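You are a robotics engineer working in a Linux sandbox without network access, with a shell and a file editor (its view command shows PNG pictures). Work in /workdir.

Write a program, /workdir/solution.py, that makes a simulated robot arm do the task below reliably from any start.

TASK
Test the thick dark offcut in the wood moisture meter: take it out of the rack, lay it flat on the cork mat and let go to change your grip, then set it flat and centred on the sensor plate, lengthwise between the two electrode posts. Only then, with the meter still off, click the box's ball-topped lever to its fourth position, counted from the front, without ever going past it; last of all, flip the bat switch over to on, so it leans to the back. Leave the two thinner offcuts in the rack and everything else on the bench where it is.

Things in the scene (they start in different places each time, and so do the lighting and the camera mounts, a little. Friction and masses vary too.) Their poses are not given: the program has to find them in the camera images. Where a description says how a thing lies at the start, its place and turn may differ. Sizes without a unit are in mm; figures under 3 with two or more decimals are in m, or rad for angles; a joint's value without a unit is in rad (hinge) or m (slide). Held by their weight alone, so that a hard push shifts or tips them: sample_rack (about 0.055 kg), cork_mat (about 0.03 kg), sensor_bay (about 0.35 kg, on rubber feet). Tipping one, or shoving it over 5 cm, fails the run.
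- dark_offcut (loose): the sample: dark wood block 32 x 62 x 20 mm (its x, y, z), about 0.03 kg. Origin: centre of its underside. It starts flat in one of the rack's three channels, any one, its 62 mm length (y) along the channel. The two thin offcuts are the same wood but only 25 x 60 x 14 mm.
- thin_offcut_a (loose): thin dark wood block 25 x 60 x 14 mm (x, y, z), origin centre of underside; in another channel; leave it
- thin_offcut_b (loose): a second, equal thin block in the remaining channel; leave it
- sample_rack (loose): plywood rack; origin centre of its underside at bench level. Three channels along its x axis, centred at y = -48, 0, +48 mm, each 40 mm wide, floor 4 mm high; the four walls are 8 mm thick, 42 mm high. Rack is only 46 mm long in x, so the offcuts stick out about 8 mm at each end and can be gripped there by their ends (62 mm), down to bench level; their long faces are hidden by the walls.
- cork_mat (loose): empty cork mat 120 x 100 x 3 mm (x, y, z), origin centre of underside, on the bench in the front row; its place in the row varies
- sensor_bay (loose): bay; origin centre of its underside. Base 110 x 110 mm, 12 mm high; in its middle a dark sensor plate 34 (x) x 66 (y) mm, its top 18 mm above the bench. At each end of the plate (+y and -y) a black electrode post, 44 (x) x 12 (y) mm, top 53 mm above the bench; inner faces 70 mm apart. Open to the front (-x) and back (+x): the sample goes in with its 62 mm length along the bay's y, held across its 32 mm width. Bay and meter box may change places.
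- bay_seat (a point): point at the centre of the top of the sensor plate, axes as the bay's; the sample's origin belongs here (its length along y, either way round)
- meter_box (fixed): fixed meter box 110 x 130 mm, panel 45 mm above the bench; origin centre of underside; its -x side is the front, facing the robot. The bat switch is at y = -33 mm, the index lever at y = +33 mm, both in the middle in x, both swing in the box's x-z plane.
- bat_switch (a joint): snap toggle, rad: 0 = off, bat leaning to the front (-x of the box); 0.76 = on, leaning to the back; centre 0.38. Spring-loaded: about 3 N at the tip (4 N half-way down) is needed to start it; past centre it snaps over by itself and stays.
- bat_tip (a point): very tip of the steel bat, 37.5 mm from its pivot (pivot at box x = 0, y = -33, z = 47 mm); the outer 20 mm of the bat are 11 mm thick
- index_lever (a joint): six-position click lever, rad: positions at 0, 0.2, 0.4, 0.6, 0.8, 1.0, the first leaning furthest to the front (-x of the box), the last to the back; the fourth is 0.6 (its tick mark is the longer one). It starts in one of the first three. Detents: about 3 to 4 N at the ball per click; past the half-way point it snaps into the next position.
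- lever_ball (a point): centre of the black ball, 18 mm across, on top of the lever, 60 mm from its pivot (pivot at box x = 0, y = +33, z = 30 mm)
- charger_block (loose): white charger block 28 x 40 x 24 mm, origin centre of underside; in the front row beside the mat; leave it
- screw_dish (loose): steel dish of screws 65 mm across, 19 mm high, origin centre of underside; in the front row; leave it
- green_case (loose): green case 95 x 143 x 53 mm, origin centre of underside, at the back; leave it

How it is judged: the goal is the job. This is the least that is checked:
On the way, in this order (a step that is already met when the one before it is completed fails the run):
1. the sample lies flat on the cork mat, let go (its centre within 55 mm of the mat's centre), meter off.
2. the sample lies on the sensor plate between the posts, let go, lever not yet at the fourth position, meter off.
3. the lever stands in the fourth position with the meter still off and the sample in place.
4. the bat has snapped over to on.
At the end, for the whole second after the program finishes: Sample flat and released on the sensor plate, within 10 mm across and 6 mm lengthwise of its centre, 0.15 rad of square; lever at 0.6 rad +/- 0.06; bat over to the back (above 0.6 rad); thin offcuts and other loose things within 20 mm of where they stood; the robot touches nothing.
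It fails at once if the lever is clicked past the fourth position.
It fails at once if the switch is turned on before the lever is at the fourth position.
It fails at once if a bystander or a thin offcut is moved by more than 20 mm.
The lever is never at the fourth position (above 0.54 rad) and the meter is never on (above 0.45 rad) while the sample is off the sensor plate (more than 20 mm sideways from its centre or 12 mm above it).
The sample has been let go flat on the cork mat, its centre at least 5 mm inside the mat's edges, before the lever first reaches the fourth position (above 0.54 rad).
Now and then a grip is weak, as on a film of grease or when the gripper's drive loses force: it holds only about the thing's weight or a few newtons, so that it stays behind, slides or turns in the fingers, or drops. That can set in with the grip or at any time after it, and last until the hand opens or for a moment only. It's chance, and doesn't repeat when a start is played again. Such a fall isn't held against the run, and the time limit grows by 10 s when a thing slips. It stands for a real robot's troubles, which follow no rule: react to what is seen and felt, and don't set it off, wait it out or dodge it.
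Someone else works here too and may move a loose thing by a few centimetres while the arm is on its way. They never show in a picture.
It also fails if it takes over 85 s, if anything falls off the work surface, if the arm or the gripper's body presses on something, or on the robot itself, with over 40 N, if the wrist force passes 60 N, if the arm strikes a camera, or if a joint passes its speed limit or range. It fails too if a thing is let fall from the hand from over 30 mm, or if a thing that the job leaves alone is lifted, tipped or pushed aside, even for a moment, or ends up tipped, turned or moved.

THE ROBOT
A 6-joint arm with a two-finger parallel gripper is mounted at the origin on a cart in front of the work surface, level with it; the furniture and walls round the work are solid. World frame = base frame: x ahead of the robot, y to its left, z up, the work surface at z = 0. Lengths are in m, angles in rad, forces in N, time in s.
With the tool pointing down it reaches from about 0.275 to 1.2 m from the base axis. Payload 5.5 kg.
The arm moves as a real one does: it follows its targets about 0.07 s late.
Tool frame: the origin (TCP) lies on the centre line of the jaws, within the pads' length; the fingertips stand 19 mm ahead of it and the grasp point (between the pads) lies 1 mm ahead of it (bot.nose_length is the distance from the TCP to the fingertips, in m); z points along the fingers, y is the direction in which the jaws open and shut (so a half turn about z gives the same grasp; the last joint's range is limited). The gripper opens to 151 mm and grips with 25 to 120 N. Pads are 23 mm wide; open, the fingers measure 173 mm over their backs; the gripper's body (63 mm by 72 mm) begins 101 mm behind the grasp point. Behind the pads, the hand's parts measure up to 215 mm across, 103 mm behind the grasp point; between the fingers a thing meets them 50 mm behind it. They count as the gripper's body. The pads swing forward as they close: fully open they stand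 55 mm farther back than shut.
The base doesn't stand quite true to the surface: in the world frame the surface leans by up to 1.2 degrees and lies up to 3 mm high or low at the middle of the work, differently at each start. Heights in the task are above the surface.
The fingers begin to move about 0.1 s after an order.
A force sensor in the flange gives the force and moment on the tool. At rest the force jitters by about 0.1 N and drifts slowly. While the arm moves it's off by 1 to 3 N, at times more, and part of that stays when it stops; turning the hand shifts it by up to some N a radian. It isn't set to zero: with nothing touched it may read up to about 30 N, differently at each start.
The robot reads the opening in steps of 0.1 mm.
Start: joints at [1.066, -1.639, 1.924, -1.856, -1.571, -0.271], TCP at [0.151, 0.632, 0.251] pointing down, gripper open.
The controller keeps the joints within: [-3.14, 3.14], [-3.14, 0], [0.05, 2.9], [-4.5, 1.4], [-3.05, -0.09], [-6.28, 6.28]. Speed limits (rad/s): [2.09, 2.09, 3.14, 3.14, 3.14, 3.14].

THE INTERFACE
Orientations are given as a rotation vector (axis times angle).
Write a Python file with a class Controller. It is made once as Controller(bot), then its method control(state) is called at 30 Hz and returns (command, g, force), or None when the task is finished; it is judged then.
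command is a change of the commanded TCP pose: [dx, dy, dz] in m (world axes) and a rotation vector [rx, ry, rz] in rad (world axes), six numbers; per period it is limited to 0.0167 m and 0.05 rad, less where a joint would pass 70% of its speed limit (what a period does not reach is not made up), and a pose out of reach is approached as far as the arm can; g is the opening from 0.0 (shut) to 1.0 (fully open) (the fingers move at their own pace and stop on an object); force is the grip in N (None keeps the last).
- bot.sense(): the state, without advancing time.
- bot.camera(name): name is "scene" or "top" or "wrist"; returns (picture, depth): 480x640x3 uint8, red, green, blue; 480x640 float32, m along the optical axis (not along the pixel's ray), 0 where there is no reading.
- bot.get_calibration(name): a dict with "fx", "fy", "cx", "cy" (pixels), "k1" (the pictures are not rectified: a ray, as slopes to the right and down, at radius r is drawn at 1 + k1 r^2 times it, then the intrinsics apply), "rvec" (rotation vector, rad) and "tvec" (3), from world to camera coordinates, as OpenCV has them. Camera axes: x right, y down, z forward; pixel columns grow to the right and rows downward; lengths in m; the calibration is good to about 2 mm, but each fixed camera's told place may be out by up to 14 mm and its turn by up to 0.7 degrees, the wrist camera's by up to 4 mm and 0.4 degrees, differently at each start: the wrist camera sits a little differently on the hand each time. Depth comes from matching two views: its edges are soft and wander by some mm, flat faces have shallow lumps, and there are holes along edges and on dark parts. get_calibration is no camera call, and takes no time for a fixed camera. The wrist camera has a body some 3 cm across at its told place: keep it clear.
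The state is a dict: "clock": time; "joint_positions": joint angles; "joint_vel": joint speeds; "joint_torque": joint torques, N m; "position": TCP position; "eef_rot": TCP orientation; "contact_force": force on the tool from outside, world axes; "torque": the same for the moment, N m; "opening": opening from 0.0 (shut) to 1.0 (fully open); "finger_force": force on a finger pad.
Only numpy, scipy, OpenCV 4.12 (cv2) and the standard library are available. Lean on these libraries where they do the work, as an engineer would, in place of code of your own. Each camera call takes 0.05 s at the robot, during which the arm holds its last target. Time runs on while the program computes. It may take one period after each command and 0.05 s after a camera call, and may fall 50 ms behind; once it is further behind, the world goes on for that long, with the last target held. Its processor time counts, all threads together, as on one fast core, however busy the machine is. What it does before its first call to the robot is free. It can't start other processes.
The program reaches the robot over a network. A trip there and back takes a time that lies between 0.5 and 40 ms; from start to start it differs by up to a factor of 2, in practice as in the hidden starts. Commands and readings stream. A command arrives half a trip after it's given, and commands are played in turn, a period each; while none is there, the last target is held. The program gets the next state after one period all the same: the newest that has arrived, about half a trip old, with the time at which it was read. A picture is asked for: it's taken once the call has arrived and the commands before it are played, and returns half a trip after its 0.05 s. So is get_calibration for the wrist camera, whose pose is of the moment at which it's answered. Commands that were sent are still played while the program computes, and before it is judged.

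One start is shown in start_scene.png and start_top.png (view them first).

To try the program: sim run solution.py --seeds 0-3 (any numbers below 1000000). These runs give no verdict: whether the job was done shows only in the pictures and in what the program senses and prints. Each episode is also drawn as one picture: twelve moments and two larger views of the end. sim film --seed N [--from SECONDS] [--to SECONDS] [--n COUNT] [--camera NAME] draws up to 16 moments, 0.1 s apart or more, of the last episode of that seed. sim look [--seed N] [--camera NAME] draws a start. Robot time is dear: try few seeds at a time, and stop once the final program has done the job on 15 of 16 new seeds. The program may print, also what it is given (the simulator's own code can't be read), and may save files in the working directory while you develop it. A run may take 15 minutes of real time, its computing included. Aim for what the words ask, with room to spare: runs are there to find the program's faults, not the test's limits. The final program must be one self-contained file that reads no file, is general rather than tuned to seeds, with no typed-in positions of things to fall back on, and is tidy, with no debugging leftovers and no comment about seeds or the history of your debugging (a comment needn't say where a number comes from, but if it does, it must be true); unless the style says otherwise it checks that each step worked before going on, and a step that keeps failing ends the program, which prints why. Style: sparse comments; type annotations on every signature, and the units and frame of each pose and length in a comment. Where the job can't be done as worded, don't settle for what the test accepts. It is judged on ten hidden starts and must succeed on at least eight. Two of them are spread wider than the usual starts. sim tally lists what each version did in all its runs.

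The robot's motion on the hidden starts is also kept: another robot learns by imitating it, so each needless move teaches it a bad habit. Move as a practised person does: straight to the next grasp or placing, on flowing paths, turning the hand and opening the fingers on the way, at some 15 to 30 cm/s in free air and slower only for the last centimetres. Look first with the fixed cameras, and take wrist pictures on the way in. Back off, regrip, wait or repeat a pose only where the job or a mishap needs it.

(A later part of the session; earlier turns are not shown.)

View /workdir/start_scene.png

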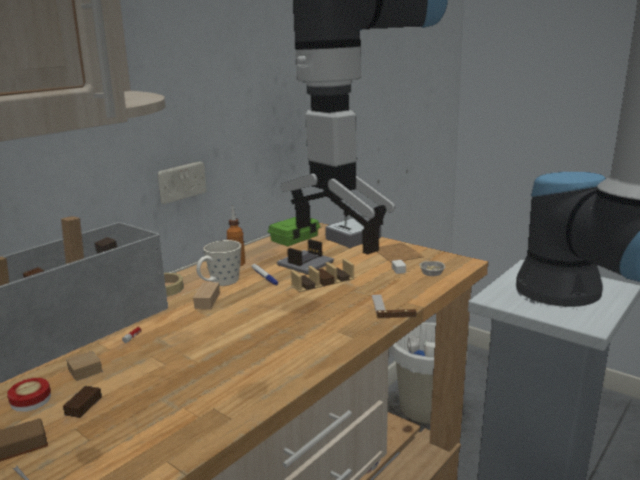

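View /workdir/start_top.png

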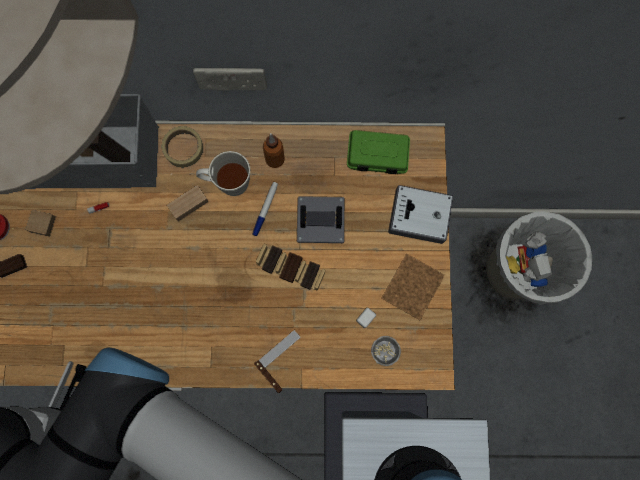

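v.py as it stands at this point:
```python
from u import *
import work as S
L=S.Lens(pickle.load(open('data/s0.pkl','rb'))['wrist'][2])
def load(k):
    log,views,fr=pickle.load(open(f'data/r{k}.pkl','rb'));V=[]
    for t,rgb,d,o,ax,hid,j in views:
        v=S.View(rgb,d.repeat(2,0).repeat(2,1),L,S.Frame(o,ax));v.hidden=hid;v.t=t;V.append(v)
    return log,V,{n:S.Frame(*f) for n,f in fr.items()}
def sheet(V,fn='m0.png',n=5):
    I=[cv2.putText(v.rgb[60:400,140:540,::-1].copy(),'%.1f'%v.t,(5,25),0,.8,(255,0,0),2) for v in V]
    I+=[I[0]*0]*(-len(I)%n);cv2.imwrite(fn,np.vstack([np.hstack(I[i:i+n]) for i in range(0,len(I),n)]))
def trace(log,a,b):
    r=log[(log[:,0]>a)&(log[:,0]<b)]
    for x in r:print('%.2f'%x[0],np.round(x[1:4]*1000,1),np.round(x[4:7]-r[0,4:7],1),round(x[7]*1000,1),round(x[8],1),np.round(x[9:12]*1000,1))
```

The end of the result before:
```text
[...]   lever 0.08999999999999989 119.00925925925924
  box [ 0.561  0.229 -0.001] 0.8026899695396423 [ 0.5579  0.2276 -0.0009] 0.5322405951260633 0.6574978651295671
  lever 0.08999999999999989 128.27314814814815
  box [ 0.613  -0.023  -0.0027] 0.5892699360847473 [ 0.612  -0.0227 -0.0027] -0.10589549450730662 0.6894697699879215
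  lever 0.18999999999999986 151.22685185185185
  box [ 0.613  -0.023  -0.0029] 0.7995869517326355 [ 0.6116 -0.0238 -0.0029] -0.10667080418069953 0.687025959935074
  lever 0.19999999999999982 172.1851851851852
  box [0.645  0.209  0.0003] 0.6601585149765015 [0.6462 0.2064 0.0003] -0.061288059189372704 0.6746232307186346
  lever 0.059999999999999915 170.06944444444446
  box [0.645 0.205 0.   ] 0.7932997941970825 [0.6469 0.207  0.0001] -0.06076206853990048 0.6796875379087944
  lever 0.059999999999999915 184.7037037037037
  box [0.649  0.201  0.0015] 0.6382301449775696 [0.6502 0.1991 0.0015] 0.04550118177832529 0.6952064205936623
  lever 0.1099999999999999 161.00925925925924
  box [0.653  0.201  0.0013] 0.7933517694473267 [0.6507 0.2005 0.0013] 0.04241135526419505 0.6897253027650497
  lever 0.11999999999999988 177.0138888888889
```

```bash
cd /workdir; cat > drop.py <<'E'

_D=Controller
class Controller(_D):
    n=0;t=0;was=False;left=0
    def control(s,st):
        r=super().control(st)
        if r is None:return r
        g=np.random.default_rng(int(abs(s.log[0][4])*1e4));which=g.integers(1,3);when=g.integers(4,42)
        if s.hold and not s.was:s.n+=1;s.t=0
        s.was=bool(s.hold);s.t+=1
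        if s.hold and s.n==which and s.t==when:s.left=5;s.w=s.hold.size[1];print('FORCED',which,when,st['position'])
        if s.left:s.left-=1;return r[0],(s.w+.003)/.151,r[2]
        return r
E
cat work.py dbg.py > d.py; cat d.py drop.py > dd.py; sim run d.py --seeds 8-11 > o.txt; grep -E "^seed|peaks|grip|touch|bump|seated|lever|Done|Giv|looking|KEY|Error" o.txt | cut -c1-190;  sim run dd.py --seeds 12-17 > o2.txt; grep -E "^seed|peaks|grip|touch|bump|seated|Done|Giv|looking|KEY|Error|FORCED|sample" o2.txt | cut -c1-190
```

```text
seed 8: ran (17.45 s)
  peaks (forces smoothed over 0.04 s; joint_speed as a share of its limit): {'wrist_N': 16.39, 'joint_speed': 0.42}; upsets: ['cork_mat was moved 16 mm at 4.4 s']
      grip t=2.97 0.06087262599469496 36.53431713581085
      bump [-2.4412  0.8444  8.1772]
      touch t=6.24 0.3336896453584419
      grip t=8.89 0.03036822281167109 35.23681998252869
      bump [-1.0858  0.354   6.6973]
      touch t=11.17 0.8630770037816802
      seated [ 1.0003 -1.0767  0.4943] 0.016374199529801015
      lever 0.7499999999999996 27.185185185185205
      lever 0.19999999999999982 146.62962962962965
      lever 0.5999999999999996 176.75
    Done: sample seated, lever at the fourth position, meter on.
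    KEY 4049
seed 9: ran (16.99 s)
  peaks (forces smoothed over 0.04 s; joint_speed as a share of its limit): {'wrist_N': 10.09, 'joint_speed': 0.42}; upsets: ['cork_mat was moved 22 mm at 3.6 s']
      grip t=2.92 0.06087262599469496 37.66887545585632
      touch t=5.45 -0.11264729093029072
      grip t=8.20 0.03036822281167109 35.33157706260681
      bump [-0.7103  0.3929  5.5747]
      touch t=10.46 1.2754636335346596
      seated [-0.5286  0.8176  0.9136] 0.002890475543791071
      lever 0.06999999999999992 108.41203703703704
      lever 0.0799999999999999 115.75000000000001
      lever 0.6099999999999997 116.51388888888889
    Done: sample seated, lever at the fourth position, meter on.
    KEY 97289
seed 10: ran (18.54 s)
  peaks (forces smoothed over 0.04 s; joint_speed as a share of its limit): {'wrist_N': 15.5, 'joint_speed': 0.42}
      grip t=3.06 0.06087262599469496 37.991477251052856
      bump [-2.075   2.177   7.5464]
      touch t=6.58 1.3076581398455065
      grip t=9.28 0.03036822281167109 35.018160939216614
      bump [-0.4349  0.231   4.6411]
      touch t=12.16 0.39662128421660836
      seated [-0.7443 -1.4915  0.5859] 0.010787708933747808
      lever 0.8399999999999995 26.444444444444443
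      lever 0.46999999999999975 109.33333333333334
      lever 0.46999999999999975 156.74074074074073
      lever 0.5999999999999996 162.00925925925927
    Done: sample seated, lever at the fourth position, meter on.
    KEY 63259
seed 11: ran (17.71 s)
  peaks (forces smoothed over 0.04 s; joint_speed as a share of its limit): {'wrist_N': 10.42, 'joint_speed': 0.42}
      grip t=2.88 0.06087262599469496 37.52441167831421
      bump [-2.0758  1.5312 10.2423]
      touch t=6.27 0.2978169268432994
      grip t=9.01 0.03036822281167109 35.4613995552063
      bump [-0.3723  0.821   4.4481]
      touch t=11.36 0.9688007783925368
      seated [1.8048 0.8183 0.5583] 0.003250246934887402
      lever 0.33999999999999975 77.47685185185185
      lever 0.33999999999999975 132.11574074074073
      lever 0.6099999999999997 146.46296296296296
    Done: sample seated, lever at the fourth position, meter on.
    KEY 146335
seed 8 drawn, picture: /workdir/pics/film_40_8.png
seed 9 drawn, picture: /workdir/pics/film_40_9.png
seed 10 drawn, picture: /workdir/pics/film_40_10.png
seed 11 drawn, picture: /workdir/pics/film_40_11.png
seed 12: stopped at 4.42 s: the force at the wrist passed 60 N (4.42 s)
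  peaks (forces smoothed over 0.04 s; joint_speed as a share of its limit): {'wrist_N': 74.95, 'joint_speed': 0.54}
      sample [0.3567 0.4491 0.0124] 0.14288303246758294 [0.062 0.032 0.02 ] 0.0007748407423496251 0.4508882385969398
      sample [0.3595 0.4484 0.0112] 0.14198133388106493 [0.062 0.032 0.02 ] 0.0009695001989603047 0.4509665896472893
      grip t=2.57 0.06087262599469496 37.544310092926025
    FORCED 1 37 [0.3395 0.3047 0.0747]
    4.3 s: the sample slipped out of the fingers; looking for it.
seed 13: ran (28.09 s)
  peaks (forces smoothed over 0.04 s; joint_speed as a share of its limit): {'wrist_N': 8.46, 'joint_speed': 0.42}; upsets: ['cork_mat was moved 32 mm at 1.5 s']
      sample [0.3753 0.3524 0.0166] -0.1757582231216599 [0.062 0.032 0.02 ] 0.0022397515475749974 0.430877216354461
      sample [0.3765 0.3523 0.0166] -0.1939352036005335 [0.062 0.032 0.02 ] 0.0019575775712728505 0.43415179541943894
      grip t=2.91 0.06087262599469496 36.71980798244476
      touch t=6.77 -0.1376334962601665
      sample [0.4176 0.1473 0.0147] -0.8327585660249595 [0.062 0.032 0.02 ] 0.0020518404543399815 0.6685665351144292
      grip t=9.47 0.03036822281167109 34.83848333358765
    FORCED 2 31 [0.5683 0.1632 0.0904]
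    11.0 s: the sample slipped out of the fingers; looking for it.
      sample [0.5923 0.1602 0.0216] -1.3787636853254477 [0.062 0.032 0.02 ] 0.002057409763336182 0.6782539620206033
      sample [0.5918 0.1597 0.0216] -1.36503440970484 [0.062 0.032 0.02 ] 0.0028699514567852025 0.6672868656243097
      sample [0.5923 0.1592 0.0216] -1.3839007667355916 [0.062 0.032 0.02 ] 0.00126630711555481 0.6754221462117709
      grip t=14.53 0.06087262599469496 36.65760576725006
      bump [-0.0003 -0.0871  5.1504]
      touch t=16.68 1.8396147733420811
      sample [0.4102 0.1479 0.015 ] -1.4044391229168216 [0.062 0.032 0.02 ] 0.0021132239252328877 0.6558640512372467
      grip t=19.40 0.03036822281167109 34.768962264060974
      bump [-1.578  -0.1082  6.69  ]
      touch t=21.62 1.3282479700924832
      sample [0.6363 0.1596 0.0268] -1.458381535540648 [0.062 0.032 0.02 ] 0.0024262060523033147 0.4244289648260817
      seated [-0.3943 -1.2882  0.6574] -0.0183113770501786
    Done: sample seated, lever at the fourth position, meter on.
    KEY 47825
seed 14: ran (27.7 s, 0.06 s of it while the program computed)
  peaks (forces smoothed over 0.04 s; joint_speed as a share of its limit): {'wrist_N': 11.07, 'joint_speed': 0.54}
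      sample [0.4121 0.5016 0.0099] 0.32159179035467833 [0.062 0.032 0.02 ] 0.003202262252569199 0.39486292826451314
      sample [0.4117 0.5025 0.0111] 0.31653812834919526 [0.062 0.032 0.02 ] 0.0007412945032119755 0.38698710477105397
      grip t=2.83 0.06087262599469496 37.53726303577423
      bump [-2.7756  1.4991  8.7374]
      touch t=6.48 0.8478467311349505
      sample [ 0.4333 -0.0397  0.0138] 1.0450336270008922 [0.062 0.032 0.02 ] 0.001171964138746262 0.6317204149754256
      grip t=9.18 0.03036822281167109 34.99086320400238
    FORCED 2 22 [0.4839 0.0418 0.094 ]
    10.3 s: the sample slipped out of the fingers; looking for it.
      sample [0.7487 0.3134 0.0682] -1.3099440641859452 [0.032 0.02  0.062] 0.009935661837458611 0.3069042586411215
      sample [0.6913 0.4023 0.028 ] 0.7123695061247757 [0.062 0.032 0.02 ] 0.03356878933310509 0.13597810017454925
      sample [0.6953 0.4064 0.0287] -1.5382430945377936 [0.062 0.032 0.02 ] 0.015704801470041274 0.2774939264383406
      sample [0.6955 0.4063 0.0285] -1.5249355355779435 [0.062 0.032 0.02 ] 0.017551405519247054 0.28394788279997946
      sample [0.6914 0.4072 0.0276] 1.3617921665326276 [0.062 0.032 0.02 ] 0.02673500233888626 0.23699308296014884
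      sample [0.6946 0.4083 0.0278] 1.2271185616615057 [0.062 0.032 0.02 ] 0.02687560123205185 0.20585108156473195
    13.7 s: the sample is not where it was expected; looking for it.
      sample [0.6946 0.4084 0.0281] 1.0416549603183736 [0.062 0.032 0.02 ] 0.028790508478879928 0.13108661903125654
      sample [0.6954 0.4083 0.0282] 1.1293839154802652 [0.062 0.032 0.02 ] 0.028904737055301666 0.17158816539023858
      sample [0.6999 0.4007 0.0279] 0.24907151177149145 [0.062 0.032 0.02 ] 0.03766552087664604 0.12765850079104635
      sample [0.6998 0.4003 0.0281] 0.2191905644799792 [0.062 0.032 0.02 ] 0.03805305537581444 0.12982428341002494
      sample [0.5407 0.1096 0.0103] 1.1530349082065374 [0.062 0.032 0.02 ] 0.0026300707012414937 0.6843094277017427
      sample [0.5418 0.1096 0.0112] 1.1451488146113409 [0.062 0.032 0.02 ] 0.0011366781890392308 0.6726338573334742
      sample [0.5427 0.1089 0.011 ] 1.1563701530661303 [0.062 0.032 0.02 ] 0.002608806744217873 0.6722725300886943
      grip t=18.94 0.030232042440318303 36.32650852203369
      bump [-0.7861  0.4268  5.414 ]
      touch t=20.89 1.1066127981358906
      sample [0.5967 0.2129 0.0299] -1.385802588765975 [0.062 0.032 0.02 ] 0.0025954217761754994 0.40637503475611697
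      seated [-0.7672  1.4998  0.7091] -0.00047787463482107384
    Done: sample seated, lever at the fourth position, meter on.
    KEY 120961
seed 15: ran (15.17 s)
  peaks (forces smoothed over 0.04 s; joint_speed as a share of its limit): {'wrist_N': 9.4, 'joint_speed': 0.7}
      sample [0.4135 0.4169 0.0126] 0.09637035799751592 [0.062 0.032 0.02 ] 0.0026517332643270497 0.29531393397442707
      sample [0.4118 0.4185 0.013 ] 0.06115299584229117 [0.062 0.032 0.02 ] 0.000837989315390586 0.38119854809431647
      grip t=2.83 0.06087262599469496 37.65458285808563
    FORCED 1 36 [0.4154 0.2638 0.0757]
    4.4 s: the sample slipped out of the fingers; looking for it.
      sample [0.471  0.1497 0.0108] -1.3234782829341758 [0.062 0.02  0.032] 0.0009878473579883577 0.7119897223662692
      sample [0.4721 0.1517 0.0108] -1.3709008179107611 [0.062 0.02  0.032] 0.0028040027469396593 0.6259086842349754
      sample [0.4713 0.1523 0.0113] -1.3631955292428026 [0.062 0.02  0.032] 0.0021404167860746386 0.6660833403254941
      grip t=7.12 0.06114498673740053 37.10344834244097
    Giving up: the sample could not be laid on the mat.
    KEY 42292
seed 16: ran (20.44 s)
  peaks (forces smoothed over 0.04 s; joint_speed as a share of its limit): {'wrist_N': 11.17, 'joint_speed': 0.42}; upsets: ['cork_mat was moved 20 mm at 3.9 s']
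      sample [0.4187 0.3944 0.017 ] -0.26182855593809506 [0.062 0.032 0.02 ] 0.0031501596570014945 0.42752435217185325
      sample [0.4193 0.3942 0.0168] -0.26108231097711787 [0.062 0.032 0.02 ] 0.0024050121903419486 0.48457113882715186
      grip t=2.95 0.06087262599469496 37.62450635433197
      bump [-1.348   0.3795  4.2242]
      touch t=6.12 0.8379850692464968
      sample [0.4477 0.0378 0.0185] -0.794712183915327 [0.062 0.032 0.02 ] 0.0025163711160421376 0.6070781068073001
      grip t=8.78 0.030232042440318303 34.961349964141846
    FORCED 2 4 [0.448  0.0377 0.0299]
    9.3 s: the sample slipped out of the fingers; looking for it.
      sample [0.4533 0.0443 0.0188] -0.814366366596547 [0.062 0.032 0.02 ] 0.003733724519610404 0.6393970795944731
      sample [0.4524 0.0455 0.0185] -0.8122694567479569 [0.062 0.032 0.02 ] 0.007097341969609261 0.5231087236619814
      sample [0.453  0.043  0.0184] -0.8040996400358185 [0.062 0.032 0.02 ] 0.0022088223248720174 0.6036144856645493
      grip t=11.59 0.03036822281167109 34.85452651977539
      bump [-1.6063  0.3784  7.1626]
      touch t=13.82 0.9723412368122311
      sample [0.6325 0.1955 0.0318] -1.3618858269996736 [0.062 0.032 0.02 ] 0.0036290491223335275 0.4451191676720949
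      seated [-0.7078 -0.7904  0.3929] -0.0038596041816005844
    Done: sample seated, lever at the fourth position, meter on.
    KEY 107642
seed 17: ran (18.19 s)
  peaks (forces smoothed over 0.04 s; joint_speed as a share of its limit): {'wrist_N': 10.23, 'joint_speed': 0.41}
      sample [0.3938 0.2061 0.0141] -0.40406771020973675 [0.062 0.032 0.02 ] 0.013681624934077263 0.21238495324064574
      sample [0.4116 0.1993 0.0141] -0.37928095224755953 [0.062 0.032 0.02 ] 0.0021847960650920872 0.43522781442337793
      sample [0.4117 0.1995 0.014 ] -0.3960059962854059 [0.062 0.032 0.02 ] 0.00280054184794426 0.4349803645378625
      grip t=3.78 0.06087262599469496 37.59229302406311
    FORCED 1 26 [0.4125 0.1531 0.0772]
    5.2 s: the sample slipped out of the fingers; looking for it.
      sample [0.4369 0.0967 0.0114] -0.8061283938311421 [0.062 0.032 0.02 ] 0.001356263563036919 0.6966938093908835
      sample [0.4363 0.097  0.0115] -0.809413013334622 [0.062 0.032 0.02 ] 0.0018842191547155385 0.6907755946147965
      grip t=8.69 0.03036822281167109 34.854435324668884
      bump [-0.8901 -0.6595  4.2357]
      touch t=11.24 0.6259279385006505
      sample [0.6889 0.1843 0.0303] 1.3903022648110093 [0.062 0.032 0.02 ] 0.0027872611880302434 0.45995979786776886
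      seated [-0.5333 -1.3081  0.4581] -0.0008108073545225469
    Done: sample seated, lever at the fourth position, meter on.
    KEY 244802
seed 12 drawn, picture: /workdir/pics/film_46_12.png
seed 13 drawn, picture: /workdir/pics/film_46_13.png
seed 14 drawn, picture: /workdir/pics/film_46_14.png
seed 15 drawn, picture: /workdir/pics/film_46_15.png
seed 16 drawn, picture: /workdir/pics/film_46_16.png
seed 17 drawn, picture: /workdir/pics/film_46_17.png
```

```bash
cd /workdir; sed -n '/^seed 15: /,/KEY/p' o2.txt | tail -42 | cut -c1-170;  sed -n '/^seed 14: /,/KEY/p' o2.txt | grep -A14 "slipped" | cut -c1-170; sed -n '/^seed 12: /,/^seed 13/p' o2.txt | tail -9; python3 -c "
from v import *
log,V,F=load(42292);l2,V2,F=load(120961);sheet(V[3:13]+V2[5:10])"
```

View /workdir/m0.png

```text
      grip t=7.12 0.06114498673740053 37.10344834244097
    look t=8.57 [0.4335 0.0081 0.0686] 1.24
      hold [0.4667 0.     4.1628] [0.     0.     4.1296] 0.007 0.018544875355148177
      mat [ 0.39    0.004  -0.0072] -0.10464666071267698 0.15901786088943481
    look t=8.88 [ 0.4249 -0.025   0.0687] 1.48
      hold [0.2061 0.     4.2737] [0.     0.     4.1296] -0.001 0.018839324394156642
      mat [ 0.426  -0.016  -0.0078] -0.10465538261478079 0.17206978797912598
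    look t=9.30 [ 0.4229 -0.0315  0.0798] 1.53
      hold [0.0625 0.     4.2382] [0.     0.     4.1296] -0.006 0.018904426048222338
      mat [ 0.43   -0.012  -0.0073] 4.3301317551197005e-05 0.17023496329784393
    look t=9.72 [ 0.4229 -0.0315  0.0999] 1.53
      hold [0.1747 0.     4.3068] [0.     0.     4.1296] -0.027 0.017979672100892623
      mat [ 0.438  -0.004  -0.0072] 4.3126949919129975e-05 0.1626112014055252
    look t=10.13 [ 0.4229 -0.0315  0.1199] 1.53
      hold [0.49   0.     4.2592] [0.     0.     4.1296] -0.008 0.018088475252835752
      mat [ 0.434   0.012  -0.0071] 1.2565952923563106 0.1595807671546936
    look t=10.75 [ 0.4229 -0.0315  0.0755] 1.53
      hold [0.48   0.     4.2611] [0.     0.     4.1296] 0.001 0.018349554729868107
      mat [ 0.43   -0.016  -0.0087] 4.5731739190905005e-05 0.16583773493766785
    look t=11.17 [ 0.4229 -0.0314  0.0799] 1.53
      hold [0.1654 0.     4.2367] [0.     0.     4.1296] -0.025 0.018250360322539193
      mat [ 0.43   -0.012  -0.0072] 4.179452510181792e-05 0.17041407525539398
    look t=11.58 [ 0.4229 -0.0315  0.0999] 1.53
      hold [0.1328 0.     4.3536] [0.     0.     4.1296] -0.027 0.018114732134675567
      mat [ 0.438  -0.004  -0.0073] 4.310280483391961e-05 0.16464373469352722
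    look t=12.00 [ 0.4229 -0.0315  0.1198] 1.53
      hold [-0.013   0.      4.2415] [0.     0.     4.1296] -0.029 0.018590334274618224
      mat [ 0.446   0.004  -0.0072] 1.4660320294132163 0.1626892387866974
    look t=12.62 [ 0.4229 -0.0315  0.0755] 1.53
      hold [0.3795 0.     4.2656] [0.     0.     4.1296] -0.007 0.01841260115259878
      mat [ 0.43   -0.016  -0.0087] 4.3871990793652845e-05 0.16768912971019745
    look t=13.03 [ 0.4229 -0.0314  0.0798] 1.53
      hold [0.5056 0.     4.1773] [0.     0.     4.1296] -0.007 0.018295751640668136
      mat [ 0.43   -0.012  -0.0073] 4.2886055286122566e-05 0.1692584753036499
    look t=13.45 [ 0.4229 -0.0315  0.0999] 1.53
      hold [0.2921 0.     4.2904] [0.     0.     4.1296] -0.004 0.018312988976626386
      mat [ 0.438  -0.004  -0.0073] 4.29634651387604e-05 0.16318552196025848
    look t=13.87 [ 0.4229 -0.0315  0.1199] 1.53
      hold [0.0462 0.     4.3179] [0.     0.     4.1296] -0.029 0.01833438672466741
      mat [ 0.446   0.004  -0.0071] 1.466034999899871 0.15753814578056335
    Giving up: the sample could not be laid on the mat.
    KEY 42292
    10.3 s: the sample slipped out of the fingers; looking for it.
    look t=10.87 [0.5637 0.1726 0.11  ] 1.63
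        blob [0.7245 0.3152 0.0882] [0.0287 0.0117] 0.0878 [0.0369 0.0249 0.0099] [-0.7987 -0.0957  0.5941]
        blob [0.7273 0.3144 0.0558] [0.0501 0.0432] 0.0554 [0.0172 0.0292 0.0519] [0.6504 0.1951 0.7341]
        blob [0.7266 0.3133 0.0363] [0.0831 0.037 ] 0.036 [0.0155 0.0275 0.1207] [0.5063 0.5906 0.6284]
        blob [0.5539 0.1216 0.021 ] [0.0429 0.0224] 0.0203 [0.0191 0.0472 0.1331] [-0.0057  0.0071  1.    ]
        blob [0.7204 0.3118 0.0761] [0.0903 0.0334] 0.0757 [0.0156 0.0276 0.0426] [0.7401 0.055  0.6703]
        blob [0.7321 0.3002 0.0863] [0.0167 0.0105] 0.0858 [0.0442 0.0322 0.0172] [-0.4938 -0.8064  0.3254]
      sample [0.7487 0.3134 0.0682] -1.3099440641859452 [0.032 0.02  0.062] 0.009935661837458611 0.3069042586411215
    look t=12.13 [0.7278 0.2974 0.1686] 0.42
        blob [0.6927 0.4044 0.038 ] [0.07   0.0616] 0.0374 [0.0336 0.0456 0.1343] [-0.0093  0.0042  0.9999]
      sample [0.6913 0.4023 0.028 ] 0.7123695061247757 [0.062 0.032 0.02 ] 0.03356878933310509 0.13597810017454925
    look t=12.49 [0.7491 0.3135 0.1554] 0.26
        blob [0.6948 0.4076 0.0387] [0.058  0.0457] 0.0375 [0.0157 0.0277 0.1122] [-0.0103  0.0042  0.9999]
      sample [0.6953 0.4064 0.0287] -1.5382430945377936 [0.062 0.032 0.02 ] 0.015704801470041274 0.2774939264383406
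    look t=3.72 [0.3427 0.3284 0.0747] 2.29
      hold [0.2853 0.     6.5853] [0.     0.     6.1296] -0.015 0.02973929665844071
      mat [ 0.334   0.284  -0.0024] 6.091571369738085e-05 0.26911163330078125
    FORCED 1 37 [0.3395 0.3047 0.0747]
    look t=3.97 [0.3374 0.2945 0.0721] 2.45
      hold [0.2577 0.     6.668 ] [0.     0.     6.1296] -0.005 0.030369290098184003
      mat [ 0.334   0.28   -0.0024] 6.272762969402123e-05 0.3651130795478821
    4.3 s: the sample slipped out of the fingers; looking for it.
seed 13: ran (28.09 s)
```

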